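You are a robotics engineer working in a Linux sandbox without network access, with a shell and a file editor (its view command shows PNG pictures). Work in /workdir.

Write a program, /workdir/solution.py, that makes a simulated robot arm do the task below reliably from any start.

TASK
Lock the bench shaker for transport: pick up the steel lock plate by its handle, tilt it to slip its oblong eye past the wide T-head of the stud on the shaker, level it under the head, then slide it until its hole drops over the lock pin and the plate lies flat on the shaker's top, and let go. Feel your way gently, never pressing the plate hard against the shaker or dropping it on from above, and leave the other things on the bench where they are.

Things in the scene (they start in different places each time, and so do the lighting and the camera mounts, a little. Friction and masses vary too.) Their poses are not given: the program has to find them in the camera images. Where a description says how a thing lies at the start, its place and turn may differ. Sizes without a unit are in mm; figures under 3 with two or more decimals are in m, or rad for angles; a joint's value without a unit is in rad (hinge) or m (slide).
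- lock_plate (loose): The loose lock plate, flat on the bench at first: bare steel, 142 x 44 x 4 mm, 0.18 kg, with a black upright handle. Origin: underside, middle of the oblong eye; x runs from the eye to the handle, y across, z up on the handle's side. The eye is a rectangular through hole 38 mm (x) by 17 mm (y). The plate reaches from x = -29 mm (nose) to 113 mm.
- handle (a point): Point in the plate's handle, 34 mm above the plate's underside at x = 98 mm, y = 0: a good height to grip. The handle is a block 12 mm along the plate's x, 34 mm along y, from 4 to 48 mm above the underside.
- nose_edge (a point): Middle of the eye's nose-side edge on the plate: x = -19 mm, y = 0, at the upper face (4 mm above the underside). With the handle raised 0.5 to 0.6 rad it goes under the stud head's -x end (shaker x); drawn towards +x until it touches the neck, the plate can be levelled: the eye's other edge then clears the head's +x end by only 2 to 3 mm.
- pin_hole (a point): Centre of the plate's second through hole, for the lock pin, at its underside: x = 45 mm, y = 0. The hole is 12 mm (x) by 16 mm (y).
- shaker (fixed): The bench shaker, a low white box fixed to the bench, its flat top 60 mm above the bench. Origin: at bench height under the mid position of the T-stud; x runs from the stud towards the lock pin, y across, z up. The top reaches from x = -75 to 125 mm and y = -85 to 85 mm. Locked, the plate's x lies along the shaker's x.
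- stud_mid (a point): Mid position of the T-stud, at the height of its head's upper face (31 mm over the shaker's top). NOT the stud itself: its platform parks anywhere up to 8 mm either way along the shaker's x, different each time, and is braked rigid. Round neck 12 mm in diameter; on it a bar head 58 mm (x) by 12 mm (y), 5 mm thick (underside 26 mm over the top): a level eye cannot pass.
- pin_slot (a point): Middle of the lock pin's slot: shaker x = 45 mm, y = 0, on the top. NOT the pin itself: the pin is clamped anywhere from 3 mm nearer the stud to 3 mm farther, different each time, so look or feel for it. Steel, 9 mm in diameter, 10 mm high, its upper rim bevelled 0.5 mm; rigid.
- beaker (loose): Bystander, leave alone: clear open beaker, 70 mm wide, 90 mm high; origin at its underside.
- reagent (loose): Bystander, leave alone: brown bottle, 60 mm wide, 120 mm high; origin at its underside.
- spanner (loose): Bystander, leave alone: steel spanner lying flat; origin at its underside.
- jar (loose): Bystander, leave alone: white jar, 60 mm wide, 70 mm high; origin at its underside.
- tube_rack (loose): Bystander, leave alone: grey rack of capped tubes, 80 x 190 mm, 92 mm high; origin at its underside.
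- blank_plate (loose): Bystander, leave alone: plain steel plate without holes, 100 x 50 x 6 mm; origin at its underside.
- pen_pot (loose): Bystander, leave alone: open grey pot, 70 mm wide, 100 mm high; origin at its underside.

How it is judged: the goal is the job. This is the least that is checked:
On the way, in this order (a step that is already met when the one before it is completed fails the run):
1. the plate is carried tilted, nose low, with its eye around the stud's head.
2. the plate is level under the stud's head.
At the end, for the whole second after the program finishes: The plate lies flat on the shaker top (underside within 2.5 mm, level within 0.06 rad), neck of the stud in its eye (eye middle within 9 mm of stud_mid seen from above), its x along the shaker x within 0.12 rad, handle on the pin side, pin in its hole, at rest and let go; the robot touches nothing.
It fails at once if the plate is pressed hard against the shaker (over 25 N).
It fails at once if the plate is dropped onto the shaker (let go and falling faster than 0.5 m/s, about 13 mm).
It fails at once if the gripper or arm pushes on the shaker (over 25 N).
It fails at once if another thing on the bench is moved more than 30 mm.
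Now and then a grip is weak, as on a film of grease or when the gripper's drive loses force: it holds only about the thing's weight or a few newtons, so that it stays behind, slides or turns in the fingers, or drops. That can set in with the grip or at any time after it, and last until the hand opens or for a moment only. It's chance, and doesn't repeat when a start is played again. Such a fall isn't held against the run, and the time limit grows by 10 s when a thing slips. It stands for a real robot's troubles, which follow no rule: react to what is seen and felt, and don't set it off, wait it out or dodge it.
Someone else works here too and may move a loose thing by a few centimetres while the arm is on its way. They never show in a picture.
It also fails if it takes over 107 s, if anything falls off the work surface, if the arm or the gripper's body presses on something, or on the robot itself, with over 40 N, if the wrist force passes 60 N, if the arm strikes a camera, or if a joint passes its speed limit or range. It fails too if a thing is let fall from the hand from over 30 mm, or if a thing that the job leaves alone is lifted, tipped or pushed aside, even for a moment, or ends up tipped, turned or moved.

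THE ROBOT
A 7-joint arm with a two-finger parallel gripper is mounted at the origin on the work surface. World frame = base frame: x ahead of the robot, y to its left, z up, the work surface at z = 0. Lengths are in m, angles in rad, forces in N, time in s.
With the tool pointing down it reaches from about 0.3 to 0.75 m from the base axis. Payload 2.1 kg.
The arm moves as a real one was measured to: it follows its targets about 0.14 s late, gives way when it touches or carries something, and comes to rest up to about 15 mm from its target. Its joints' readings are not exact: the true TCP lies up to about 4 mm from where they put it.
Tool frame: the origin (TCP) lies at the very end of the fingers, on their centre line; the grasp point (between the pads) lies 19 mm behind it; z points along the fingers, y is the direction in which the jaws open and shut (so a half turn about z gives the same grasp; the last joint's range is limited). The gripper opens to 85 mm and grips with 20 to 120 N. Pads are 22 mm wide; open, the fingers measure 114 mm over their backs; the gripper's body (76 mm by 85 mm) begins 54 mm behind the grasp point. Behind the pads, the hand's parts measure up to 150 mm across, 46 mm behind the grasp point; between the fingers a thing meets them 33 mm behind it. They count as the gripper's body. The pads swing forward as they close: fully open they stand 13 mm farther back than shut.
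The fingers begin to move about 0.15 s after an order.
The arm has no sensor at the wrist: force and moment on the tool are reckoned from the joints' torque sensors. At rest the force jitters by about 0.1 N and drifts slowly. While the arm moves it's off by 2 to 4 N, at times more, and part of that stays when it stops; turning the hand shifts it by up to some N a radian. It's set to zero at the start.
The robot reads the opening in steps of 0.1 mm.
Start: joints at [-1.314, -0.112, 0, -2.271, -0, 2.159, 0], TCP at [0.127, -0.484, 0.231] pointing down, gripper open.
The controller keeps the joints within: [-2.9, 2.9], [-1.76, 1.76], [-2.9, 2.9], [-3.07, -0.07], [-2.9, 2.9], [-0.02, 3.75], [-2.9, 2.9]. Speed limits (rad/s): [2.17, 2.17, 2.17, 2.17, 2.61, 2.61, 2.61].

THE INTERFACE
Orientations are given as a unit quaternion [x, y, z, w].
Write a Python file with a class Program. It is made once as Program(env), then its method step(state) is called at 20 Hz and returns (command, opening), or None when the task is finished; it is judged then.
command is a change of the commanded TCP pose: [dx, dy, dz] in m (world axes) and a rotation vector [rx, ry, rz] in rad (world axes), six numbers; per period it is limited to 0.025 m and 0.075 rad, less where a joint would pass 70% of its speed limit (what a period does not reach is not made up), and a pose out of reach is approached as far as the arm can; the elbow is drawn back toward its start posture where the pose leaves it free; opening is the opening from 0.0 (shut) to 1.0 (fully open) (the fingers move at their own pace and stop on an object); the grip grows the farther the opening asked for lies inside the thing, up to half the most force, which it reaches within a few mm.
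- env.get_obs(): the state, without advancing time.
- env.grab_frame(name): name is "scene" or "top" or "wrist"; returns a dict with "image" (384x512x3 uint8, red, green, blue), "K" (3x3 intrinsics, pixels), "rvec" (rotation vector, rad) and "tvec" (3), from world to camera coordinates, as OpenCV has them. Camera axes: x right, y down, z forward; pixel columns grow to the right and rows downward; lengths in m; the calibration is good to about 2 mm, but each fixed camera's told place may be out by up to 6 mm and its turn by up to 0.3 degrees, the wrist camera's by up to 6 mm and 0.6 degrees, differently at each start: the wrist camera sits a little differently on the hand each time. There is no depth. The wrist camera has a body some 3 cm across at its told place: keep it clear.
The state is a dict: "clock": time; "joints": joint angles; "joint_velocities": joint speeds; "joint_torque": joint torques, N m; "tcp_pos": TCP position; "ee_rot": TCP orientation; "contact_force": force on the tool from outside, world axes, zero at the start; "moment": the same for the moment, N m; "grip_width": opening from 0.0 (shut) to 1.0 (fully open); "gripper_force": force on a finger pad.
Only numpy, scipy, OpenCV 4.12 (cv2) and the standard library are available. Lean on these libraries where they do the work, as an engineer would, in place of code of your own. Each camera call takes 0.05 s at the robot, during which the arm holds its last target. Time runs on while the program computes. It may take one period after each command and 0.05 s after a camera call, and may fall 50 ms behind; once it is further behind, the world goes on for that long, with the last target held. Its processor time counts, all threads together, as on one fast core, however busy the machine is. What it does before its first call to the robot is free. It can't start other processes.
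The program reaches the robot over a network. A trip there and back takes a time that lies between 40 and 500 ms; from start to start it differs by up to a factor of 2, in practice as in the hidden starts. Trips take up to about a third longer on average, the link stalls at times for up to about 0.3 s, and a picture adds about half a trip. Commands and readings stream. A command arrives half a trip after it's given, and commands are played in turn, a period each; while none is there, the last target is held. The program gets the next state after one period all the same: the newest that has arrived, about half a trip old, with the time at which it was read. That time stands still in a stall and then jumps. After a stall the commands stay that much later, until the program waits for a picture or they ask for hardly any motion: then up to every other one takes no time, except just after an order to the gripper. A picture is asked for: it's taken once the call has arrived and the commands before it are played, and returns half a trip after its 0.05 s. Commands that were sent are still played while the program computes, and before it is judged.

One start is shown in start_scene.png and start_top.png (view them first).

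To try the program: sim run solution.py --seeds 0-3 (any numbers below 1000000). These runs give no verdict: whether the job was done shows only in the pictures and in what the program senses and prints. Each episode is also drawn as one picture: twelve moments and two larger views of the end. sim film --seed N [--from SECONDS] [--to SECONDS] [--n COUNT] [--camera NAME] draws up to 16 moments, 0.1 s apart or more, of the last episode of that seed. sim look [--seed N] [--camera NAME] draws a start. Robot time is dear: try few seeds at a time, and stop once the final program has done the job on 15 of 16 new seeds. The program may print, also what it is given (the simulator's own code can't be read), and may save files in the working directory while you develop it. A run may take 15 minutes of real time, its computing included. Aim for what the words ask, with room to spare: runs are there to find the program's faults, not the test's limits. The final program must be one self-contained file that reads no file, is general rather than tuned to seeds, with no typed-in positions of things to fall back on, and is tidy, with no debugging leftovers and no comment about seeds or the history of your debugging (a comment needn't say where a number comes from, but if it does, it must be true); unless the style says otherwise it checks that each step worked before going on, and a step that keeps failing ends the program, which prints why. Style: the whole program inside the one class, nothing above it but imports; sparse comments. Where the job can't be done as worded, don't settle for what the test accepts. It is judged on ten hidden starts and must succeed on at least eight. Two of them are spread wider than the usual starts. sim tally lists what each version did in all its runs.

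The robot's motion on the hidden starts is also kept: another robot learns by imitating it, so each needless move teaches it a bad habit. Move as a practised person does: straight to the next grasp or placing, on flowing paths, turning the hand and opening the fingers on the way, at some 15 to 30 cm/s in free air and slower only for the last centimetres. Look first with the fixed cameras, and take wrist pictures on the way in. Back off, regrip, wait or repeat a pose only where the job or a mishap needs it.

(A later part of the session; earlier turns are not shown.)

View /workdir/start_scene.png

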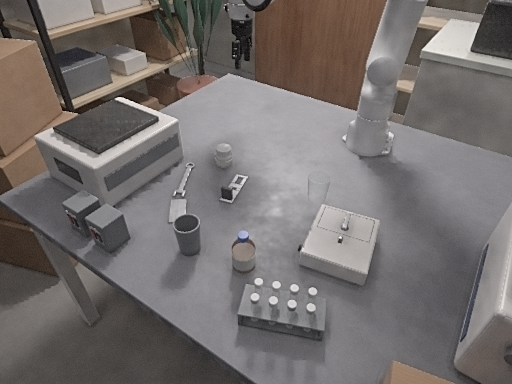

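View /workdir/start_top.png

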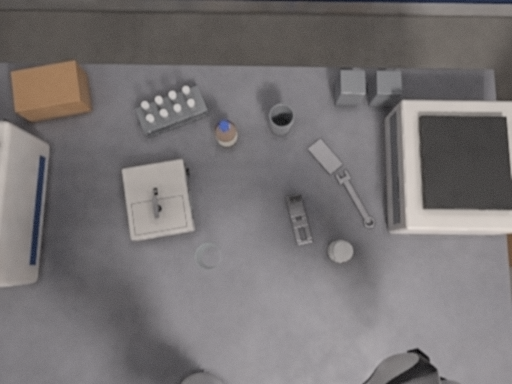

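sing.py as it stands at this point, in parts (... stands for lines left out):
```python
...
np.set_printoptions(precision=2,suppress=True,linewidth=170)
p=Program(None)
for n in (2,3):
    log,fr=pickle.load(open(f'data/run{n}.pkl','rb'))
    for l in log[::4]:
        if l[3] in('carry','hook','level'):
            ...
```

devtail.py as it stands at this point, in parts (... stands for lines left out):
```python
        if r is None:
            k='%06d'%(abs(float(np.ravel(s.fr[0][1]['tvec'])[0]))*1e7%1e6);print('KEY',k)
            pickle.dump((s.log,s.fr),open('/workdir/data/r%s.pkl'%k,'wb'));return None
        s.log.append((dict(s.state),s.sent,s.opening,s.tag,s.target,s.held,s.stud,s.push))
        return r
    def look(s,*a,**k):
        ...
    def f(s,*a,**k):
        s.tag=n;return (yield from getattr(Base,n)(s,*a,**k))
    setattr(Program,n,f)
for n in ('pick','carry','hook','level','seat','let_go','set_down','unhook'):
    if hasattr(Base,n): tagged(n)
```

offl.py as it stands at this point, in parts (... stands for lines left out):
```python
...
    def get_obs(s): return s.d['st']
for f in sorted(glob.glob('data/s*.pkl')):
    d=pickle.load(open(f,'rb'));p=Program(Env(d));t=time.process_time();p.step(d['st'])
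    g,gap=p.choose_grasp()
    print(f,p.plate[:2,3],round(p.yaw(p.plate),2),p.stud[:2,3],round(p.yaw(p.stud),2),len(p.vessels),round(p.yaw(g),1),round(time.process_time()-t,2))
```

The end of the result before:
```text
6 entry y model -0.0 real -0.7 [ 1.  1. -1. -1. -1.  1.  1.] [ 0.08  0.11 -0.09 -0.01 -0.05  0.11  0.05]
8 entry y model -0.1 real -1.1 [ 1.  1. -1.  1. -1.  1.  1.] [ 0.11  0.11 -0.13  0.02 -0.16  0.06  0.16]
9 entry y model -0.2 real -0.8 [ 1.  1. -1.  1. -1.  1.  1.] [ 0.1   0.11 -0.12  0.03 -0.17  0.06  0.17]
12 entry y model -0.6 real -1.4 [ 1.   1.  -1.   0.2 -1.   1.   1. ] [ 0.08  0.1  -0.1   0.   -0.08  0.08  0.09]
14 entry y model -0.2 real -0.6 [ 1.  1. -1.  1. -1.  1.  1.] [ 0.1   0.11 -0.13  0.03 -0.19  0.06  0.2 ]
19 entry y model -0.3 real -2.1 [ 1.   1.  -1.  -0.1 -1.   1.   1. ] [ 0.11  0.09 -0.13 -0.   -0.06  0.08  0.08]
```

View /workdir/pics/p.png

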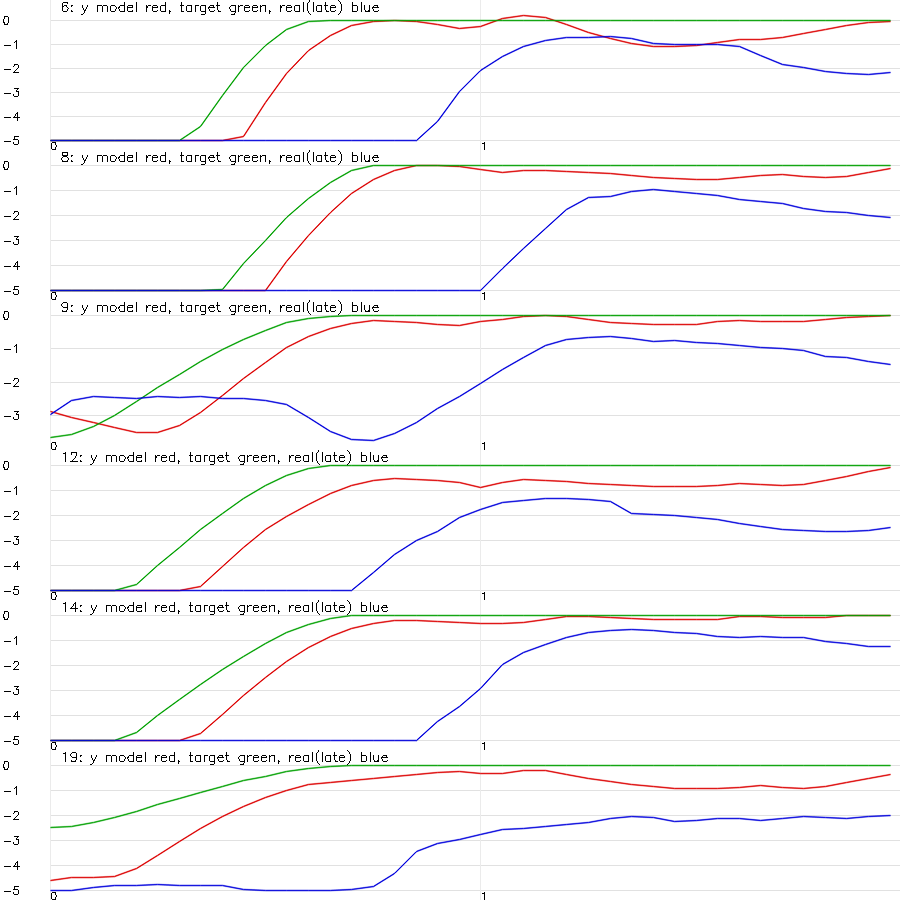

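```bash
cd /workdir; cat > id10.py <<'E'
from id8 import *
import id8,sys
from solution import Program as P
def load(n):
    log,fr=pickle.load(open(f'data/run{n}.pkl','rb'))
    def z(l): return P.apply(np.linalg.inv(l[6])@H(l[0])@l[5],P.NOSE)
    k=next(i for i,l in enumerate(log) if l[3]=='hook' and z(l)[2]<.027)
    fr=[(a,b,i) for a,b,i,_ in fr if i<k];log=log[:k]
    d=prep([(dict(l[0]),l[1]) for l in log],fr);d['q'][0]=[-1.314,-.111,0,-2.271,0,2.159,0]
    d['com']=P.apply(log[-1][5],(.055,0,.005));d['w']=np.array([3. if l[3]=='hook' else .3 if l[0]['gripper_force']>1 and l[0]['tcp_pos'][2]<.03 else 1 for l in log])
    d['dl']=.5;d['M']=[mass([np.interp(t,d['t'],d['q'][:,j]) for j in range(7)]) for t in d['tt']];return d
src=open('id8.py').read().split("if __name__")[0].replace("np.array([0,d['side']*.045,0])","d['com']").replace("/(1+sp/.02)[:,None,None]","*(d['w']/(1+sp/.05))[:,None,None]")
exec(src)
ds=[load(n) for n in (2,3,4,5,6,8,9,14,19)]
x=np.array([390,17,40,23,60,19,36,28,9,.77,1.24,.8,.73,1.05,.54,.39,1.77,.16,36,2.4,.67,.065,.92,np.exp(1.8),*np.exp([0,.22,-.08,.17,.14,.08,-.11])])
x=fit(ds,x,nf=14);print(np.log(x[23:31]))
for d in ds: print(np.round(d['c'][-8:,:3].mean(0),1),np.round(d['c'][d['w']==3][0,:3],1))
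E
time OMP_NUM_THREADS=1 python3 id10.py
```

```text
{'kx': 320.013, 'kr': 17.762, 'kq1': 39.365, 'kq2': 20.628, 'kq3': 47.469, 'kq4': 14.744, 'kq5': 36.203, 'kq6': 18.809, 'kq7': 10.537, 'f1': 0.707, 'f2': 1.202, 'f3': 0.65, 'f4': 0.614, 'f5': 1.09, 'f6': 0.301, 'f7': 0.454, 'm': 1.81, 'back': 0.165, 'dx': 21.646, 'dr': 2.439, 'dq': 0.605, 'arm': 0.04, 'ms': 0.715, 'sag': 2.642, 'b1': 0.943, 'b2': 1.494, 'b3': 0.588, 'b4': 1.136, 'b5': 1.29, 'b6': 0.934, 'b7': 0.913, 'dl0': 0.531, 'dl1': 0.475, 'dl2': 0.559, 'dl3': 0.588, 'dl4': 0.421, 'dl5': 0.562, 'dl6': 0.522, 'dl7': 0.509, 'dl8': 0.486} 4448.461063044067
[0.5169 0.4685 0.4331 0.1728 0.1103 0.2813]
[0.4559 0.8196 0.3334 0.3612 0.1803 0.2097]
[0.8282 0.4884 0.391  0.1296 0.2715 0.1922]
[0.517  1.0062 0.5383 0.3507 0.1907 0.2924]
[0.5711 1.1989 0.6113 0.3307 0.1685 0.3052]
[0.5606 1.112  0.2201 0.395  0.1146 0.1606]
[0.3477 0.4641 0.3869 0.1246 0.1782 0.2017]
[0.4972 1.1086 0.61   0.4151 0.1815 0.227 ]
[0.6389 2.6044 5.4659 1.1531 1.4744 2.5867]
[ 0.9715 -0.0584  0.4014 -0.5316  0.1277  0.255  -0.068  -0.0913]
[ 0.3 -0.1 -0.2] [ 0.3 -0.3  0.3]
[-0.4  0.1 -1.3] [-0.1  0.1 -0.1]
[0.5 0.5 2.3] [0.1 0.8 0.5]
[0.4 0.1 1.9] [0.3 0.4 0.5]
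[-0.1 -0.  -1.5] [-0.2 -0.2 -0.8]
[-0.3  0.2  1.8] [-0.8 -0.  -0. ]
[ 0.1  0.1 -1.6] [-0.5  0.  -0.1]
[ 0.2  0.1 -0.4] [ 0.1 -0.2  0.4]
[ 1.9  2.2 -0.2] [-0.4  0.9 -2.3]

real	0m56.658s
user	0m55.908s
sys	0m0.199s
```

```bash
cd /workdir; for n in 5 6 8 9 12 14 11 19; do echo $n $(python3 trk.py $n | cut -c7-); done
```

View /workdir/pics/p.png

```text
5 pick [-1.5 1.5 -2.6 7.2 -1.6 -5. ] carry [-0.4 -1.1 -3. -0.2 1.1 3.1] hook [-0.7 -0.7 -5.4 -1.5 2.7 -5. ] level [ 0.5 -4.7 -3.3 -12.1 0.3 0.1] seat [-0.5 -2.3 4.2 -8.5 -4.3 0.5] let_go [-0.4 -1.9 4.2 -8.8 -3.7 1. ]
6 pick [-0.1 2.3 -4.5 11.1 -1.7 -7. ] carry [ 0.9 -1. -1.2 0.9 -1.4 0.7] hook [ 0.9 -1.9 -1.3 -2.2 -3.9 0.1] level [ 1.2 -3.1 -2. -10.5 -2.7 -0.3] seat [ 0.1 -1.5 -2.6 -2.1 -2.6 -1.4] let_go [-0.2 -1.4 4.3 -4. -2.9 0.6]
8 pick [-1.2 2. -2.2 6.8 -3. -2.9] carry [ 0.7 -0.9 -1.9 4.4 0.5 -3.2] hook [ 1.4 -1.5 0.4 3.2 -3.6 -0.5] level [ 2.9 -2.5 -0.2 2.4 -11.1 1.1] seat [ 0.9 -1.3 -0.5 2.7 -4.3 1.5] let_go [ 1.9 -1.2 5.1 0.2 -6. -0.2]
9 pick [-2.6 0.3 -2.2 1.7 -1.1 -2. ] carry [-0.2 -0.4 -3.5 7.8 3.7 -5.1] hook [ 1.2 -1. 1.7 2.9 -5. -1. ] level [ 1.5 -1.7 2.5 1.2 -9. 2.9] seat [ 1.3 -1. 2.7 3.3 -10.9 4.1] let_go [ 1.1 -1.7 3. -1.4 -5. -0.6]
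12 pick [-3.2 1.1 -4.4 5.3 1.2 -3.4] carry [-1.1 -1.8 -1.8 4. 0.4 -7.5] hook [ 0.5 -2.8 0.6 -3.3 -2.8 0.1] level [ 2. -4.4 3.9 -8. -8.2 3. ] seat [ 0.8 -2.3 6.2 -2.1 -4. -2. ] let_go [ 1.5 -3. 4.9 -3.5 -6.1 -1.2]
14 pick [-1.2 2.1 -1.8 9.7 -2.9 -3. ] carry [-0.5 -0.9 -2.2 5.1 2.8 -2.4] hook [ 0.9 -0.8 0.2 4. -2.5 -1.5] level [ 1.1 -2.4 0.4 1.6 -7.2 3.5] seat [ 1. -0.7 0.7 4.1 -6.8 3. ] let_go [ 1.8 -1.2 5.2 -0.3 -5.8 -0.2]
11 pick [ 1.9 0.8 -3.1 0.7 -1.8 0.1] carry [ 0.5 -1.1 2.4 2.5 -9.7 -10.6] hook [ 7.4 -6.9 13. -7.1 -23. 3.1] level [ 11.2 -7.7 7.9 -10. -30. 4. ] seat [ 0.3 -1.8 -1. -2.8 -1.3 -0.4] let_go [ 1.7 -3.1 4.9 -4.3 -5.9 -1.2]
19 pick [ -1.8 1.3 -0.7 16.3 -0.3 -29. ] carry [ -3.3 -4.2 -2.4 11.1 -0.4 -12.3] hook [ -0.4 -4.2 -0.1 10.1 -5.2 -13.5] level [ -0.1 -4.1 -0.6 -2.5 -8.2 -13.7] seat [ -1. -3.6 0.1 1.3 -3. -15.2] let_go [ -0.9 -3.1 6.8 0.6 -4.6 -17.1]
```

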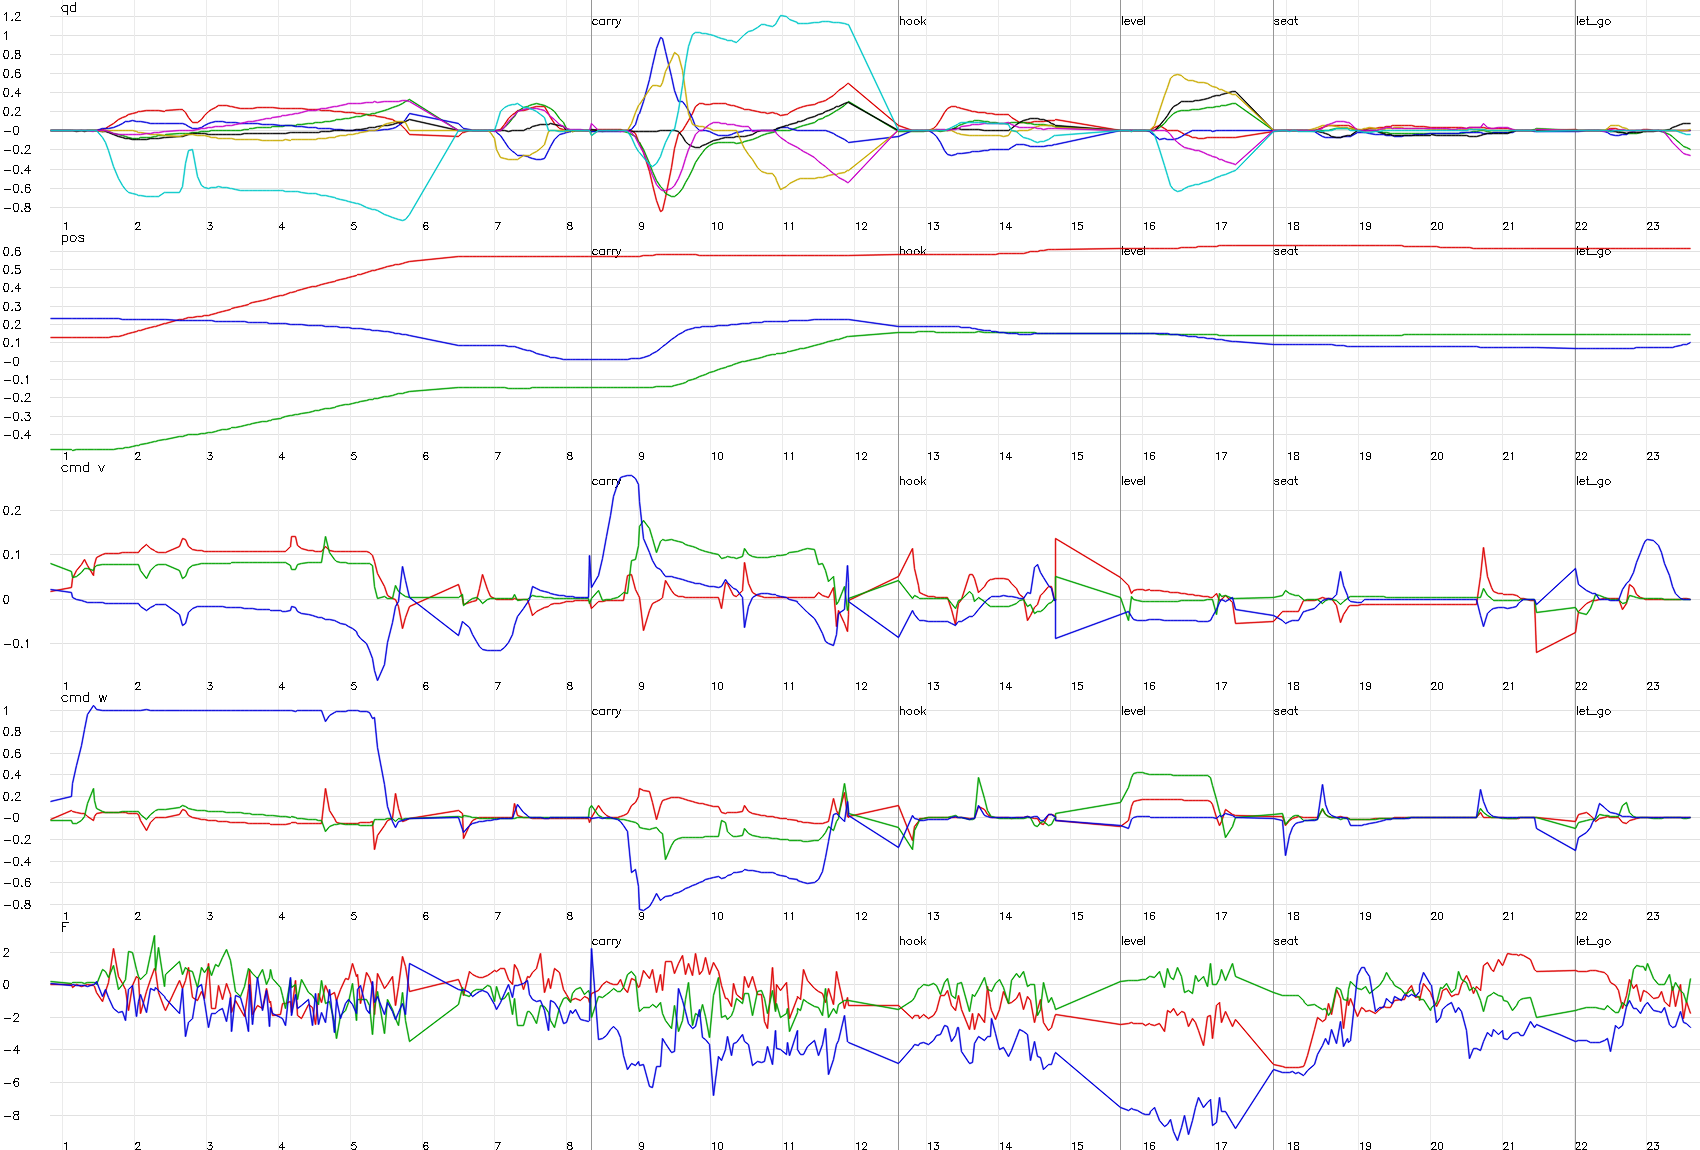

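```bash
cd /workdir; cp solution.py v1.py; python3 - <<'E'
t=open('solution.py').read()
head='''import itertools

import cv2
import numpy as np
from numpy.linalg import inv, norm
from scipy import ndimage
from scipy.interpolate import BSpline, PchipInterpolator
from scipy.spatial.transform import Rotation


class Program:
    """Locks the bench shaker with the lock plate.

    Poses are 4x4 matrices. The stud frame lies on the shaker's top, under the stud's neck.
    self.plate is where the plate last lay; self.held is its pose in the hand, or None.
    """

    class Mishap(Exception):
        """A step did not work out."""

    DT, TRIES, LAST_TRY = 0.05, 7, 90

    NOSE = np.array([-0.019, 0, 0.004])
    HEEL = np.array([0.019, 0, 0.004])
    HOLE = np.array([0.045, 0, 0])
    HANDLE = np.array([0.098, 0, 0.034])
    TOP, HEAD_UNDER, PIN_HIGH, NECK = 0.060, 0.026, 0.010, 0.006
    TILT, ENTRY, CRUISE, WEIGHT = 0.53, -0.036, 0.175, 1.77
    FREE, HOOKED, UNDER, SEATED = range(4)
    # Ways to lie on the stud or the pin: height of the eye and tilt.
    PERCHES = [(0.017, -0.15), (0.004, 0.14), (0.027, 0.25), (0.031, 0), (0.042, -0.36), (0.02, 0.55)]

    # Jaws along the plate keep it from tipping; the lean keeps the wrist off its singularity at the stud.
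    # Turn about the handle, lean, width gripped, liking:
    GRASPS = [(np.pi / 2, (-0.25, 0, 0), 0.012, 0.006), (np.pi / 2, (-0.05, 0, 0), 0.012, 0.001),
              (0, (0, 0.25, 0), 0.034, 0), (0, (0, 0, 0), 0.034, -0.004)]
    # The hand's outline in mm: half thickness, half width, distance behind the fingertips.
    HAND = [(12, 33, 0), (14, 47, 50), (16, 52, 62), (16, 57, 72), (16, 62, 84), (16, 66, 95), (16, 66, 108),
            (38, 22, 73), (22, 43, 73)]
    CAMERA_PLACE, CAMERA_PITCH, STROKE = (-0.0764, 0.0011, -0.1414), 0.3069, 0.085

    # The arm: links (a, d, quarter twists), then stiffness, friction and bias fitted to logged motion.
    LINKS = [(0, 0.333, 0), (0, 0, -1), (0, 0.316, 1), (0.0825, 0, 1), (-0.0825, 0.384, -1), (0, 0, 1), (0.088, 0, 1)]
    TOOL, SPRING_BACK, SAG = 0.2804, 0.16, 1.6
    HAND_STIFFNESS = np.array([380, 380, 380, 17, 17, 17])
    JOINT_STIFFNESS = np.array([40, 23, 56, 19, 36, 27, 9.3])
    FRICTION = np.array([0.77, 1.24, 0.8, 0.73, 1.07, 0.53, 0.4])
    TORQUE_BIAS = np.array([0, 0.25, -0.4, 0.17, 0.18, 0.08, -0.11])
    ELBOW_PULL = np.array([0, 1, 1, 1, 1, 1, 0]) * 0.03

    STEP, LINE = range(2)

    def __init__(self, env):
        cv2.setNumThreads(1)
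        self.env = env
        self.script = self.job()
        rims = [self.box(-29, 113, 22), self.box(-19, 19, 8.5)[::-1], self.box(39, 51, 8)[::-1]]
        self.plate_edges = np.vstack([self.edges(r, z, 2.5, wall=z == 0) for r in rims for z in (4, 0)])
        self.plate_sketch = np.vstack([self.edges(r, 0, 7) for r in rims])
        self.shaker_sketch = self.edges(self.box(-98, 98, 83), 0, 12)
        # The seam around the stud's platform moves with the stud and stays in view beside the plate.
        self.seam_edges = self.edges(self.box(-60, 26, 70), 0, 3, self.LINE)
        self.hand = np.array([(x * i, y * j, -z) for x, y, z in self.HAND for i in (-1, 0, 1) for j in (-1, 0, 1)]) / 1000
        self.slide, self.push = np.zeros(7), np.zeros(6)
        self.opening, self.held, self.grasp, self.rest_force = 1.0, None, None, None

    def step(self, state):
        self.state = state
        return next(self.script, None)

    # ---------------------------------------------------------------- the job

    def job(self):
        self.home = self.joints = np.array(self.state["joints"])
        self.target = self.sent = self.tool()
        self.stud = None
        for attempt in range(self.TRIES):
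            try:
                if self.stud is None:
                    self.survey()
                elif self.held is not None:
                    yield from self.recover()
                if self.held is None:
                    yield from self.pick()
                yield from self.lock()
                print("The shaker is locked.")
                return
            except self.Mishap as mishap:
                print(f"Try {attempt + 1}, at {self.state['clock']:.1f} s: {mishap}.")
            if self.state["clock"] > self.LAST_TRY:
                break
        print("Giving up: the shaker is not locked.")

    def survey(self):
        top, scene = self.picture("top"), self.picture("scene")
        self.plate = self.find_plate(top, scene)
        self.vessels = self.find_vessels(top)
        self.stud = self.find_shaker(top)

    def lock(self):
        stage = self.stage(self.felt())
        if stage == self.FREE:
            yield from self.carry()
            yield from self.thread()
        if stage <= self.HOOKED:
            yield from self.hook()
            yield from self.level()
        if stage <= self.UNDER:
            yield from self.seat()
        yield from self.release()
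        yield from self.move([self.lifted(self.target, 0.06)], 0.15)
        view = self.picture("wrist")
        self.find_plate_below(view)
        self.find_stud(view, self.plate)
        if self.stage(inv(self.stud) @ self.plate) != self.SEATED:
            raise self.Mishap("the plate does not lie locked")

    def pick(self):
        self.choose_grasp()
        for _ in range(3):
            yield from self.approach()
            expected, grasp = self.plate, self.grasp
            try:
                self.find_plate_below(self.picture("wrist"))
            except self.Mishap:
                yield from self.search()
            moved = self.difference(self.plate @ grasp, expected @ grasp)
            if norm(moved[:2]) > 0.015 or norm(moved[3:]) > 0.2:
                self.choose_grasp()
            if norm(self.difference(self.plate @ self.grasp, self.target) * (1, 1, 0, 0.1, 0.1, 0.1)) < 0.06:
                break
        else:
            raise self.Mishap("the plate cannot be pinned down")
        goal = self.plate @ self.grasp
        height = self.target[2, 3] - goal[2, 3]
        yield from self.move([self.lifted(goal, 0.8 * height), self.lifted(goal, 0.5 * height), goal], 0.12)
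        self.opening = 0.0
        yield from self.wait(2, lambda: self.state["grip_width"] * self.STROKE < self.width + 0.001)
        yield from self.wait(0.3, self.firm)
        handle = self.pose(self.HANDLE)
        offset = (inv(self.tool()) @ self.plate @ handle - inv(self.grasp) @ handle)[:3, 3]
        if abs(self.state["grip_width"] * self.STROKE - self.width) > 0.003 or norm(offset) > 0.015:
            yield from self.release()
            yield from self.move([self.lifted(goal, 0.07)], 0.15)
            raise self.Mishap("the fingers missed the handle")
        self.held = self.gripped = self.pose(offset * (1, 0, 1)) @ inv(self.grasp)
        if not self.firm():
            raise self.Mishap("the grip is weak")

    def choose_grasp(self):
        """Takes the grasp that leaves room for the hand and the last joint."""
        handle = self.apply(self.plate, self.HANDLE)
        options = []
        for turn, lean, width, liking in self.GRASPS:
            grasp = self.pose(self.HANDLE, lean) @ self.pose((0, 0, -0.019), (0, 0, turn)) @ self.pose(turn=(np.pi, 0, 0))
            hand = self.apply(self.plate @ grasp, self.hand + np.sign(self.hand) * (0, 0.3 * (width - 0.012), 0))
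            room = min([np.maximum(norm(hand[:, :2] - place, axis=1) - radius, hand[:, 2] - height).min()
                        for place, radius, height in self.vessels if norm(place - handle[:2]) > 0.055] + [0.01])
            joints = self.joints
            for point in np.linspace(self.coordinates(self.target), self.coordinates(self.plate @ grasp), 12):
                joints = self.solve(joints, self.placed(point))[0]
            travel = abs(joints[6] - self.joints[6]) + abs(joints[6] + turn / 2)
            strain = max(0, abs(joints[6]) - 2.3)
            options.append((room + liking - 0.001 * travel - 0.2 * strain ** 2, grasp, width))
        _, self.grasp, self.width = max(options, key=lambda option: option[0])

    def approach(self):
        self.opening = (self.width + 0.023) / self.STROKE
        goal = self.plate @ self.grasp
        if norm(self.difference(goal, self.target) * (1, 1, 0.3, 0.1, 0.1, 0.1)) > 0.025:
            yield from self.travel(self.lifted(goal, 0.07), self.CRUISE)

    def travel(self, goal, height):
        """Goes to the goal, up and over the things on the bench if it is far."""
        far = norm(self.difference(goal, self.target) * (1, 1, 0, 0, 0, 0.1)) > 0.04
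        path = [goal]
        if far:
            path.insert(0, self.lifted(goal, max(height - goal[2, 3], 0.04)))
            climb = height - self.target[2, 3]
            if climb > 0.02:
                path[:0] = self.lifted(self.target, 0.75 * climb), self.lifted(self.target, climb)
        yield from self.move(path, 0.28 if far else 0.15)

    def carry(self):
        felt = self.felt()
        x, y, z = self.apply(felt, self.NOSE)
        if abs(y) < 0.012 and -0.04 < x < 0 and z < 0.03:
            yield from self.move([self.stud @ self.pose((self.ENTRY - 0.003 - x, 0, -0.002)) @ felt @ inv(self.held)], 0.04)
        hover = self.holding(self.ENTRY, 0.058, self.TILT)
        if norm(self.difference(hover, self.target)[:2]) < 0.1:
            yield from self.move([self.lifted(self.target, max(0.05 - z, 0)), hover], 0.15)
        else:
            yield from self.travel(hover, self.CRUISE)
        yield from self.wait(0.15)
        self.look(wide=True)
        self.rest_force = np.array(self.state["contact_force"])
        # What the arm is off by here, it would be off by at the stud as well.
        nose = self.held @ self.pose(self.NOSE)
        self.sent = self.shifted(self.sent, self.difference(self.tool() @ nose, self.target @ nose) * (0.5, 0.9, 0, 0, 0, 0))

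    def thread(self):
        path = [(self.ENTRY, 0.046), (self.ENTRY, 0.036), (self.ENTRY, 0.021), (-0.028, 0.021), (-0.012, 0.0235)]
        yield from self.move([self.holding(x, z, self.TILT) for x, z in path], 0.05)

    def hook(self):
        yield from self.move([self.against_neck(self.TILT)], 0.03, push=(4, 0, 2))
        seen = self.look()
        x, _, z = self.apply(seen, self.NOSE)
        if self.stage(seen) != self.HOOKED or x < -0.0125 or z < 0.021:
            raise self.Mishap("the eye is not hooked against the neck")

    def level(self):
        yield from self.move([self.against_neck(tilt) for tilt in np.linspace(self.TILT, 0, 5)[1:]], 0.06, push=(4, 0, 2))
        if self.stage(self.look()) < self.UNDER:
            raise self.Mishap("the plate did not pass under the head")

    def seat(self):
        def stopped():
            felt, aim = self.felt(), inv(self.stud) @ self.target @ self.held
            return self.apply(felt, self.HOLE)[2] < 0.0055 or felt[0, 3] - aim[0, 3] > 0.017

        x, _, z = self.apply(self.felt(), self.NOSE)
        on_pin, start = self.PIN_HIGH + 0.003, -self.NECK - 0.001
        if z < on_pin + 0.006:
            yield from self.move([self.holding(x, 0.022, 0), self.holding(start, 0.02, 0)], 0.04)
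        yield from self.move([self.holding(start, on_pin, 0)], 0.03, push=(0, 0, -1), at=self.HOLE)
        yield from self.move([self.holding(-0.04, on_pin, 0)], 0.012, push=(0, 0, -2.5), at=self.HOLE, until=stopped)
        x = self.apply(self.felt(), self.NOSE)[0]
        yield from self.move([self.holding(x, 0.003, 0)], 0.03, push=(0, 0, -2), at=self.HOLE)
        if self.stage(self.look()) != self.SEATED:
            raise self.Mishap("the hole did not drop over the pin")

    def release(self):
        if self.held is not None:
            self.plate = self.tool() @ self.held
        self.held, self.rest_force, self.push = None, None, np.zeros(6)
        self.opening = (self.width + 0.023) / self.STROKE
        yield from self.wait(0.35)

    def holding(self, x, z, tilt):
        """Tool pose that puts the eye's nose edge at (x, 0, z) in the stud frame."""
        return self.stud @ self.pose((x, 0, z), (0, -tilt, 0)) @ self.pose(-self.NOSE) @ inv(self.held)

    def against_neck(self, tilt):
        return self.holding(-self.NECK - 0.004 * np.sin(tilt), self.HEAD_UNDER, tilt)

    def felt(self):
        """The held plate in the stud frame, by the joints."""
        return inv(self.stud) @ self.tool() @ self.held

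    def stage(self, plate):
        """How far the job is with the plate at this pose in the stud frame."""
        nose, heel, hole = self.apply(plate, [self.NOSE, self.HEEL, self.HOLE])
        if abs(nose[1]) > 0.007 or abs(self.yaw(plate)) > 0.5 or not -0.035 < nose[0] < -0.001 or nose[2] > 0.0305:
            return self.FREE
        if heel[2] > 0.031:
            return self.HOOKED
        flat = hole[2] < 0.005 and plate[2, 2] > np.cos(0.06)
        return self.SEATED if flat and abs(hole[1]) < 0.007 else self.UNDER

    # ---------------------------------------------------------------- mishaps

    def firm(self):
        return self.state["gripper_force"] > 42

    def lost(self):
        return self.state["grip_width"] * self.STROKE < self.width - 0.005

    def trouble(self, swift):
        if self.rest_force is not None and not swift and norm(self.state["contact_force"] - self.rest_force) > 15:
            return "the plate presses too hard"
        if self.held is not None and self.lost():
            return "the plate has slipped out"
        if self.held is not None and swift and not self.firm() and not self.setting_down:
            return "the grip has gone weak"
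        return None

    setting_down = False

    def recover(self):
        """Eases off and looks: goes on if the grip is sound, and otherwise lays the plate down and opens."""
        if self.rest_force is not None:
            self.rest_force, self.push = None, np.zeros(6)
            yield from self.move([self.tool()], 0.06)
        sound = False
        if not self.lost():
            try:
                self.look(wide=True, stud=False)
                slip = self.difference(self.held @ self.pose(self.HANDLE), self.gripped @ self.pose(self.HANDLE))
                sound = norm(slip[:3]) < 0.012 and norm(slip[3:]) < 0.15
            except self.Mishap:
                pass
        if self.lost():
            yield from self.release()
            self.plate = self.under(self.last_seen)
            yield from self.travel(self.lifted(self.plate @ self.grasp, 0.11), self.CRUISE)
        elif not (sound and (self.firm() or self.stage(self.felt()) == self.HOOKED)):
            yield from self.set_down(sound)

    def under(self, plate):
        """The pose flat on the bench or the shaker below the plate."""
        x, y, _ = self.apply(inv(self.stud) @ plate, self.HOLE)
        on_shaker = -0.075 < x < 0.125 and abs(y) < 0.085
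        return self.pose((*plate[:2, 3], self.TOP * on_shaker), (0, 0, self.yaw(plate)))

    def set_down(self, sound):
        """Lays the plate back where it was, or beside the stud, or on the pin if it is caught on the stud."""
        felt = self.felt()
        beside = self.stud @ self.pose((0, -0.052, 0))
        here = (self.tool() @ self.held)[:2, 3]
        place = min(self.plate, beside, key=lambda p: norm(p[:2, 3] - here))
        self.setting_down = True
        try:
            if self.stage(felt) != self.FREE:
                if self.stage(felt) == self.HOOKED:
                    yield from self.move([self.against_neck(t) for t in (self.TILT, 0.3, 0.15, 0)], 0.06, push=(4, 0, 2))
                x = min(self.apply(felt, self.NOSE)[0], -self.NECK - 0.002)
                yield from self.move([self.holding(x, self.PIN_HIGH + 0.003, 0)], 0.04, push=(0, 0, -2), at=self.HOLE)
            else:
                goal = place @ inv(self.held)
                # Held across, a slipping plate swings nose down: it lands on its nose and is laid flat about it.
                swung = not sound and self.width > 0.02
                arm = self.HANDLE + (0.029, 0, 0)
                arc = [self.pose(place[:3, :3] @ (self.apply(self.pose(turn=(0, -angle, 0)), arm) - arm)) @ goal
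                       for angle in np.linspace(1.1, 0, 6)]
                if swung and self.target[2, 3] > arc[0][2, 3] - 0.02:
                    yield from self.travel(self.lifted(arc[0], 0.01), self.CRUISE + 0.1)
                    self.opening = (self.width - 0.001) / self.STROKE
                    yield from self.move(arc, 0.1)
                else:
                    if self.target[2, 3] > goal[2, 3] + 0.03:
                        yield from self.travel(self.lifted(goal, 0.025), self.CRUISE)
                    yield from self.move([goal], 0.05, push=(0, 0, -2), at=self.HOLE)
            yield from self.wait(0.6)
        finally:
            self.setting_down = False
        yield from self.release()
        self.plate = self.under(self.plate)

    def search(self):
        """Looks for the plate from higher up, and then with the fixed cameras, the arm out of their way."""
        yield from self.move([self.lifted(self.target, max(0, 0.24 - self.target[2, 3]))], 0.25)
        try:
            self.find_plate_below(self.picture("wrist"))
        except self.Mishap:
            yield from self.move([self.kinematics(self.home)[0]], 0.3)
            self.plate = self.find_plate(self.picture("top"), self.picture("scene"))

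    # ---------------------------------------------------------------- motion

    def move(self, path, speed, push=(0, 0, 0), at=NOSE, until=lambda: False):
        """Flows along a spline shaped by the poses, blending in a force (stud axes) at a point of the plate."""
        swift = speed > 0.1
        pivot = self.pose((0, 0, 0) if swift or self.held is None else self.apply(self.held, self.NOSE))
        knots = np.array([self.coordinates(p @ pivot) for p in [self.target] + path])
        degree = min(3, len(path))
        spline = BSpline(np.r_[[0] * degree, np.linspace(0, 1, len(knots) - degree + 1), [1] * degree], knots, degree)
        u = np.linspace(0, 1, 31)
        points, joints = spline(u), [self.joints]
        for point in points[1:]:
            joints.append(self.solve(joints[-1], self.placed(point) @ inv(pivot), 0)[0])
        steps = np.diff(points, axis=0)
        clock = np.r_[0, np.cumsum(np.max([norm(steps[:, :3], axis=1) / speed + 1e-9,
                                           norm(steps[:, 3:], axis=1) / (1.2 if swift else 0.45),
                                           abs(np.diff(joints, axis=0)).max(1) / 1.15], axis=0))]
        progress = PchipInterpolator(clock / clock[-1], u)
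        periods = int(clock[-1] / self.DT) + 1
        pace = np.convolve(np.ones(periods), np.hanning(np.clip(periods, 4, 10 if swift else 6) + 2)[1:-1])
        before, after = self.push, np.zeros(6)
        if self.held is not None:
            force = self.stud[:3, :3] @ push
            after = np.r_[force, np.cross(path[-1][:3, :3] @ self.apply(self.held, at), force)]
        done, brake, trouble = 0, 1, None
        for i, stride in enumerate(pace / pace.sum()):
            trouble = trouble or self.trouble(swift)
            if trouble or brake < 1 or until():
                brake -= 0.2 if swift else 1
                if brake < 0.1:
                    break
            done += stride * brake
            self.push = before + min(1, (i + 1) / min(len(pace), 8)) * (after - before)
            yield self.drive(self.placed(spline(progress(done))) @ inv(pivot))
        if trouble:
            raise self.Mishap(trouble)

    def wait(self, seconds, until=lambda: False):
        for _ in range(round(seconds / self.DT)):
            if until():
                return
            yield self.drive(self.target)

    def drive(self, target):
        """Commands the pose at which the soft arm, against friction and load, comes to lie at the target."""
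        self.target = target
        joints, jacobian = self.solve(self.joints, target)
        change, self.joints = joints - self.joints, joints
        self.slide += (np.sign(change) - self.slide) * np.minimum(abs(change) / 0.0006, 0.6)
        wrench = self.push + (0, 0, self.SAG, 0, 0, 0)
        if self.held is not None:
            lift = np.array([0, 0, self.WEIGHT])
            wrench += np.r_[lift, np.cross(target[:3, :3] @ self.apply(self.held, (0.055, 0, 0.005)), lift)]
            if not self.lost():
                self.last_seen = self.tool() @ self.held
        spring = jacobian.copy()
        spring[:3] -= np.cross(jacobian[3:].T, target[:3, 2] * self.SPRING_BACK).T
        stiffness = spring.T * self.HAND_STIFFNESS @ spring + np.diag(self.JOINT_STIFFNESS)
        lead = jacobian @ np.linalg.solve(stiffness, self.FRICTION * self.slide + jacobian.T @ wrench - self.TORQUE_BIAS)
        command = self.difference(self.shifted(target, lead), self.sent)
        # The controller would drop whatever exceeds its limits; held back here, it is made up later.
        command /= max(1, norm(command[:3]) / 0.024, norm(command[3:]) / 0.072,
                       abs(np.linalg.pinv(jacobian) @ command).max() / 0.068)
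        self.sent = self.shifted(self.sent, command)
        return command, self.opening

'''
a=t.index("    def solve(self");t=head+t[a:]
import re
def rep(name,new):
    global t
    m=re.search(r'    def %s\(.*?(?=\n    (def |@|# ---))'%name,t,re.S);t=t[:m.start()]+new.strip('\n')+'\n'+t[m.end():] if new else t[:m.start()]+t[m.end()+1:]
t=t.replace('''            place, pitch = self.CAMERA
            view["tool"] = inv(self.pose(place, (0, pitch, 0)) @ self.pose(turn=(0, 0, -np.pi / 2)) @ view["T"])
''','''            mount = self.pose(self.CAMERA_PLACE, (0, self.CAMERA_PITCH, 0)) @ self.pose(turn=(0, 0, -np.pi / 2))
            view["tool"] = inv(mount @ view["T"])
''')
rep('find_plate','''
    def find_plate(self, top, scene):
        area = self.pose((0.55, -0.05, 0.004))
        yaws = np.arange(72) * np.pi / 36
        scores = self.match(top, area, (90, 150), self.plate_sketch, yaws, 0.008, 0.8)
        aside = self.match(scene, area, (90, 150), self.plate_sketch, yaws, 0.015, 1.0)
        scores += 0.8 * np.array([cv2.dilate(s, np.ones((9, 9))) for s in aside])
        score, plate = self.best(scores, area, yaws)
        if score < 0.95:
            raise self.Mishap("the plate is not to be seen")
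        return self.lifted(plate, -0.004)
''')
rep('find_vessels','''
    def find_vessels(self, top):
        """Place, radius and height of the tall round things."""
        area = self.pose((0.55, -0.05, 0.09))
        plan = self.plan(top, area, (110, 150))
        v, u = np.mgrid[-15:16, -15:16]
        ring, angle = np.exp(-0.5 * ((np.hypot(u, v) - 10.7) / 0.6) ** 2), 2 * np.arctan2(v, u)
        cos, sin = self.directions(plan, 0.004)
        score = -(cv2.filter2D(cos, -1, ring * np.cos(angle)) + cv2.filter2D(sin, -1, ring * np.sin(angle))) / ring.sum()
        eye, colour, vessels = inv(top["T"])[:3, 3], cv2.blur(top["colour"], (5, 5)), []
        for j, i in np.argwhere((score > 0.62) & (score == cv2.dilate(score, np.ones((15, 15))))):
            centre = self.apply(area, ((i - 110) * 0.003, (j - 150) * 0.003, 0))
            pixel = self.project(top, np.eye(4), [centre])[0]
            if np.ptp(cv2.getRectSubPix(colour, (1, 1), tuple(pixel))) > 18:
                radius, height, seen_at = 0.03, 0.11, 0.07  # bottle
            elif plan[j, i] > np.median(plan) + 0.25:
                radius, height, seen_at = 0.03, 0.07, 0.06  # jar
            else:
                radius, height, seen_at = 0.035, 0.1, 0.095  # pot or beaker
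            vessels.append(((eye + (centre - eye) * (eye[2] - seen_at) / (eye[2] - centre[2]))[:2], radius, height))
        return vessels
''')
rep('find_plate_below','''
    def find_plate_below(self, view):
        """Finds the resting plate in a wrist picture: near where it should be, or else in any way it may have fallen."""
        def spot(frame, half, yaws):
            area = frame @ self.pose((0, 0, 0.004))
            score, plate = self.best(self.match(view, area, (half, half), self.plate_sketch, yaws, 0.008, 0.5), area, yaws)
            return score, plate @ self.pose((0, 0, -0.004))

        def refine(plate, play):
            return self.fit(view, plate, self.plate_edges, (20, 20, 5, play, play, 100), (5, 5, 7, 0, 0, 50))

        near = np.arange(-10, 11) * 0.07
        plate, quality = refine(spot(self.plate, 25, near)[1], 5)
        if quality < 0.72:
            flats = [spot(self.pose((*self.plate[:2, 3], z)), 60, np.arange(72) * np.pi / 36) for z in (0, self.TOP)]
            found = [(plate, quality + 0.05)] + [refine(guess, 15) for _, guess in flats]
            if norm(self.plate[:2, 3] - self.stud[:2, 3]) < 0.15:
                perched = [spot(self.stud @ self.pose((0, 0, z), (0, -tilt, 0)), 15, near) for z, tilt in self.PERCHES]
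                found += [refine(guess, 60) for _, guess in sorted(perched, key=lambda spotted: -spotted[0])[:3]]
            plate, quality = max(found, key=lambda fitted: fitted[1])
        print("below", round(quality, 2), self.difference(plate, self.plate) * 1e3)
        if quality < 0.55:
            raise self.Mishap("the plate is not under the hand")
        self.plate = plate if plate[2, 2] < np.cos(0.04) else self.pose(plate[:3, 3], (0, 0, self.yaw(plate)))
''')
rep('look','''
    def look(self, wide=False, stud=True):
        """Measures the held plate and the stud in one wrist picture, so that the camera's errors cancel."""
        view = self.picture("wrist")
        if self.lost():
            raise self.Mishap("the plate has slipped out")
        guess = view["tool"] @ self.held
        plate, quality = self.fit(view, guess, self.plate_edges, (10, 10, 5, 10, 6, 10),
                                  (8, 8, 4, 0, 0, 0) if wide else (3, 3, 0, 0, 0, 0))
        if quality < 0.7:
            slid = self.fit(view, guess, self.plate_edges, (20, 20, 15, 50, 40, 15), (8, 14, 20, 0, 0, 0), 1.3)
            plate, quality = max((plate, quality + 0.03), slid, key=lambda fitted: fitted[1])
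        print("held", round(quality, 2), self.difference(inv(view["tool"]) @ plate, self.held) * 1e3)
        if quality < 0.52:
            raise self.Mishap("the plate has turned in the fingers")
        self.held = inv(view["tool"]) @ plate
        if stud:
            self.find_stud(view, plate, wide)
        return inv(self.stud) @ plate

    def find_stud(self, view, plate, wide=False):
        covered = self.project(view, plate, np.array([(x, y, 0) for x, y in self.box(-33, 117, 26)]) / 1000)
        cv2.fillConvexPoly(view["hidden"], covered.astype(np.int32), 1)
        guess = self.pose(self.stud[:3, 3], (0, 0, self.yaw(self.stud)))
        stud, quality = self.fit(view, guess, self.seam_edges, (20, 20, 6, 5, 5, 100),
                                 (24, 20, 11, 0, 0, 90) if wide else (6, 6, 4, 0, 0, 0), 2.5)
        print("stud", round(quality, 2), self.difference(stud, self.stud) * 1e3)
        if quality < 0.55:
            raise self.Mishap("the stud's platform is not to be seen")
        self.stud = stud
''')
t=t.replace('''        valley = ndimage.gaussian_filter1d(colour.mean(2), 3.2, 1, order=2, mode="nearest") * 16
        strength = np.select([kind == self.STEP, kind == self.DARK], [np.sqrt((slope ** 2).mean(2)), slope.mean(2)], valley)
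''','''        grey = ndimage.gaussian_filter1d(colour.mean(2), 3, 1, mode="nearest")
        valley = (np.minimum(np.roll(grey, 12, 1), np.roll(grey, -12, 1)) - grey) / 2
        strength = np.where(kind == self.STEP, np.sqrt((slope ** 2).mean(2)), valley)
''')
t=t.replace("        self.dbg = edges, miss - motion @ step, trust\n","")
rep('circle','');t=t.replace("    @staticmethod\n    @staticmethod\n","    @staticmethod\n")
rep('between','')
rep('raised','''
    def lifted(self, pose, rise):
        return self.pose((0, 0, rise)) @ pose
''')
open('solution.py','w').write(t)
d=open('devtail.py').read().replace("'let_go','set_down','unhook'","'release','set_down','recover','search','thread'").replace("s.sent,s.opening,s.tag,s.target,s.held,s.stud,s.push","s.sent,s.opening,s.tag,s.target,s.held,s.stud,s.push,s.plate")
open('devtail.py','w').write(d)
E
cat > offl2.py <<'E'
from ov import *
import io,contextlib,time
np.set_printoptions(precision=1,suppress=True,linewidth=170)
for n in sys.argv[1:]:
    stud=held=None
    for p,name,v,l,l0 in views(n):
        if l0[5] is None: continue
        p.width=0.001;p.stud=l0[6] if stud is None else stud;p.held=l0[5] if held is None else held
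        b=io.StringIO();t=time.process_time()
        try:
            with contextlib.redirect_stdout(b): X=p.look(wide=stud is None)
        except p.Mishap as m: print(n,name,m,b.getvalue());continue
        stud,held=p.stud,p.held
        print(n,name,[w[:9] for w in b.getvalue().splitlines()],p.apply(X,p.NOSE)*1e3,p.difference(X,np.eye(4))[3:]*1e3,p.stage(X),'%.2f'%(time.process_time()-t))
E
export OMP_NUM_THREADS=1; python3 offl2.py 2 3 4 5 6 8 9 12 14 19
sed -i 's/    g,gap=p.choose_grasp()/    g=p.grasp/; s/round(p.yaw(g),1)/round(p.yaw(g),1),np.round(g[:3,2],2),[v[2] for v in p.vessels]/' offl.py; python3 offl.py
```

```text
2 wrist:carry ['held 0.89', 'stud 0.97'] [-39.3  -2.3  61.9] [ -14.9 -523.2   14.1] 0 0.05
2 wrist:hook ['held 0.78', 'stud 0.98'] [-6.5 -1.  26.6] [  -3.3 -532.3    1.7] 1 0.04
2 wrist:level ['held 0.8 ', 'stud 0.98'] [-4.8 -1.7 26.1] [-3.6 -4.6 -4.3] 2 0.05
2 wrist:seat ['held 0.71', 'stud 0.98'] [-21.4  -2.4   2.7] [-4.6 -4.4  8.3] 3 0.04
3 wrist:carry ['held 0.96', 'stud 0.97'] [-33.4  -7.3  62.8] [ -14.1 -531.3  -35.1] 0 0.06
3 wrist:hook ['held 0.88', 'stud 0.98'] [-6.6 -1.1 26.2] [  -0.2 -534.3    0.2] 1 0.04
3 wrist:level ['held 0.8 ', 'stud 0.98'] [-4.8 -1.6 26. ] [  7.1 -13.4   2.1] 2 0.04
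3 wrist:seat ['held 0.73', 'stud 0.98'] [-19.4  -0.4   4.9] [  5.1 -11.1  -2.2] 3 0.04
4 wrist:carry ['held 0.84', 'stud 0.92'] [-41.8  -5.3  64.3] [  -7.  -524.2  -12.2] 0 0.06
4 wrist:hook ['held 0.79', 'stud 0.97'] [-6.4 -2.  25.5] [  -6.7 -526.6   14. ] 1 0.04
4 wrist:level ['held 0.77', 'stud 0.97'] [-5.3 -2.3 25.3] [-12.8  -7.4  10.6] 2 0.04
4 wrist:seat ['held 0.73', 'stud 0.97'] [-16.5  -1.5   3.9] [ 5.7 -7.6  9.6] 3 0.04
5 wrist:carry ['held 0.84', 'stud 0.97'] [-36.1  -8.8  65.5] [   0.4 -525.    43.1] 0 0.05
5 wrist:hook ['held 0.72', 'stud 0.98'] [-10.3  -2.9  27.2] [  -2.1 -526.6   -5.2] 1 0.04
5 wrist:level ['held 0.81', 'stud 0.97'] [-5.  -2.6 25.7] [-17.1  -6.5   6.1] 2 0.04
5 wrist:seat ['held 0.76', 'stud 0.97'] [-6.6 -1.1 13. ] [-9.4 -1.9 -0.9] 2 0.04
6 wrist:carry ['held 0.82', 'stud 0.97'] [-42.1 -11.3  58.2] [   6.2 -523.4   53.4] 0 0.05
6 wrist:hook ['held 0.78', 'stud 0.97'] [-6.2 -2.2 24. ] [  -7.2 -527.1    2.4] 1 0.04
6 wrist:level ['held 0.79', 'stud 0.97'] [-5.7 -2.5 23.5] [-15.4  -8.4  -0.5] 2 0.04
6 wrist:seat ['held 0.69', 'stud 0.97'] [-18.   -1.7   1.5] [-4.   4.7 -1.6] 3 0.08
8 wrist:carry ['held 0.83', 'stud 0.81'] [-35.3 -11.8  64.6] [  -0.2 -529.2  -21.2] 0 0.06
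8 wrist:hook ['held 0.72', 'stud 0.72'] [-6.4 -1.6 25.8] [  -2.4 -530.2   -2. ] 1 0.04
8 wrist:level ['held 0.79', 'stud 0.97'] [-5.3 -2.  25.3] [ 2.6 -9.4  4.2] 2 0.04
8 wrist:seat ['held 0.74', 'stud 0.97'] [-14.8  -0.9   3.7] [ 2.4 -2.   3.5] 3 0.04
9 wrist:carry ['held 0.84', 'stud 0.82'] [-37.6  -2.6  61.5] [  10.1 -527.5  -12.4] 0 0.06
9 wrist:hook ['held 0.86', 'stud 0.66'] [-6.6 -0.8 26.3] [  -7.9 -533.4   -5.4] 1 0.04
9 wrist:level ['held 0.73', 'stud 0.71'] [-4.6 -1.6 26.5] [-23.8  -9.5   0.9] 2 0.05
9 wrist:seat ['held 0.67', 'stud 0.82'] [-24.3  -1.8   4.5] [20.6 13.8 -1.8] 3 0.11
12 wrist:carry ['held 0.84', 'stud 0.81'] [-31.8  -5.   61.8] [   7.7 -535.    -0. ] 0 0.06
12 wrist:hook ['held 0.79', 'stud 0.67'] [-6.4 -2.8 26.9] [   6.3 -534.2    1.7] 1 0.05
12 wrist:level ['held 0.66', 'stud 0.85'] [-4.1 -2.9 24.9] [-35.3  -3.1  20. ] 2 0.08
12 wrist:seat ['held 0.71', 'stud 0.91'] [-15.9  -1.    4.8] [-13.1   1.8  -1.6] 3 0.04
14 wrist:carry ['held 0.89', 'stud 0.81'] [-40.3  -5.   64.6] [   6.2 -527.1   14.3] 0 0.06
14 wrist:hook ['held 0.81', 'stud 0.7 '] [-6.8 -0.8 25.7] [   8.8 -532.9    1.4] 1 0.05
14 wrist:level ['held 0.7 ', 'stud 0.75'] [-4.7 -2.2 26.3] [-2.9 -9.8  0.4] 2 0.09
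14 wrist:seat ['held 0.74', 'stud 0.78'] [-18.7  -1.2   4.6] [ 9.3 -8.3  2.4] 3 0.05
19 wrist:carry ['held 0.87', 'stud 0.81'] [-41.8  -5.1  64.9] [   7.8 -528.    -1.4] 0 0.07
19 wrist:hook ['held 0.82', 'stud 0.88'] [-6.4 -2.5 26.1] [   9.2 -532.4  -17.9] 1 0.05
19 wrist:level ['held 0.73', 'stud 0.92'] [-4.7 -2.2 26.4] [-7.  -3.9 -5.4] 2 0.09
19 wrist:seat ['held 0.83', 'stud 0.95'] [-23.9  -1.3   4.5] [ 13.6  -0.8 -24.5] 3 0.06
data/s00.pkl [ 0.613 -0.125] -0.79 [0.545 0.122] -0.44 4 0.0 [ 0. -0. -1.] [0.07, 0.1, 0.1, 0.1] 0.29
data/s01.pkl [ 0.556 -0.176] 0.44 [0.527 0.192] 0.35 4 0.0 [ 0. -0. -1.] [0.1, 0.1, 0.11, 0.1] 0.25
data/s02.pkl [ 0.553 -0.182] 1.48 [0.524 0.123] -0.35 3 0.0 [-0.25 -0.   -0.97] [0.07, 0.1, 0.1] 0.24
data/s03.pkl [ 0.466 -0.263] 0.87 [0.507 0.111] 0.0 2 1.6 [ 0.   -0.25 -0.97] [0.1, 0.1] 0.24
data/s04.pkl [ 0.688 -0.101] -1.75 [0.557 0.138] -0.35 4 1.6 [ 0.   -0.25 -0.97] [0.07, 0.1, 0.1, 0.11] 0.25
data/s05.pkl [ 0.511 -0.287] 1.57 [0.549 0.169] -0.17 4 0.0 [-0.25 -0.   -0.97] [0.07, 0.1, 0.1, 0.1] 0.27
data/s06.pkl [ 0.454 -0.359] 1.66 [0.531 0.119] -0.09 4 1.6 [ 0.   -0.25 -0.97] [0.07, 0.1, 0.11, 0.1] 0.29
data/s07.pkl [ 0.595 -0.137] 0.87 [0.541 0.177] -0.26 5 1.6 [ 0.   -0.25 -0.97] [0.1, 0.07, 0.1, 0.11, 0.1] 0.25
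data/s08.pkl [ 0.481 -0.305] 0.44 [0.522 0.185] 0.17 4 1.6 [ 0.   -0.25 -0.97] [0.07, 0.1, 0.1, 0.1] 0.24
data/s09.pkl [ 0.529 -0.068] -1.22 [0.561 0.122] 0.17 4 1.6 [ 0.   -0.25 -0.97] [0.07, 0.1, 0.1, 0.1] 0.26
data/s10.pkl [ 0.481 -0.05 ] -1.75 [0.562 0.108] -0.26 4 1.6 [ 0.   -0.25 -0.97] [0.1, 0.1, 0.1, 0.1] 0.24
data/s11.pkl [ 0.565 -0.281] 2.09 [0.5   0.138] -0.35 4 1.6 [ 0.   -0.25 -0.97] [0.1, 0.1, 0.1, 0.11] 0.27
data/s12.pkl [ 0.532 -0.101] -1.05 [0.517 0.183] -0.26 3 1.6 [ 0.   -0.25 -0.97] [0.07, 0.1, 0.1] 0.27
data/s13.pkl [ 0.427 -0.194] 0.52 [0.561 0.178] -0.17 4 1.6 [ 0.   -0.25 -0.97] [0.07, 0.1, 0.1, 0.1] 0.24
data/s14.pkl [ 0.544 -0.275] 0.87 [0.553 0.129] 0.26 4 1.6 [ 0.   -0.25 -0.97] [0.07, 0.1, 0.1, 0.1] 0.26
data/s15.pkl [ 0.499 -0.293] 0.52 [0.545 0.174] -0.35 3 1.6 [ 0.   -0.25 -0.97] [0.07, 0.1, 0.1] 0.24
data/s16.pkl [ 0.7  -0.08] -1.66 [0.531 0.127] -0.17 3 1.6 [ 0.   -0.25 -0.97] [0.07, 0.1, 0.11] 0.25
data/s17.pkl [ 0.451 -0.269] -2.79 [0.546 0.11 ] -0.09 5 1.6 [ 0.   -0.05 -1.  ] [0.1, 0.1, 0.1, 0.1, 0.1] 0.26
data/s18.pkl [ 0.412 -0.185] 0.7 [0.527 0.162] -0.35 4 1.6 [ 0.   -0.05 -1.  ] [0.07, 0.1, 0.11, 0.1] 0.26
data/s19.pkl [ 0.544 -0.239] 1.31 [0.53  0.186] -0.35 3 0.0 [-0.25 -0.   -0.97] [0.07, 0.1, 0.1] 0.29
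data/s20.pkl [ 0.46  -0.143] 0.35 [0.516 0.129] 0.0 5 1.6 [ 0.   -0.25 -0.97] [0.07, 0.1, 0.1, 0.1, 0.1] 0.26
data/s21.pkl [ 0.604 -0.269] -1.83 [0.56  0.159] -0.35 4 1.6 [ 0.   -0.25 -0.97] [0.1, 0.1, 0.1, 0.1] 0.25
data/s22.pkl [ 0.535 -0.23 ] -0.96 [0.525 0.109] 0.09 3 1.6 [ 0.   -0.25 -0.97] [0.07, 0.1, 0.1] 0.25
data/s23.pkl [ 0.502 -0.236] 0.79 [0.548 0.15 ] -0.35 4 1.6 [ 0.   -0.25 -0.97] [0.07, 0.1, 0.11, 0.1] 0.25
```

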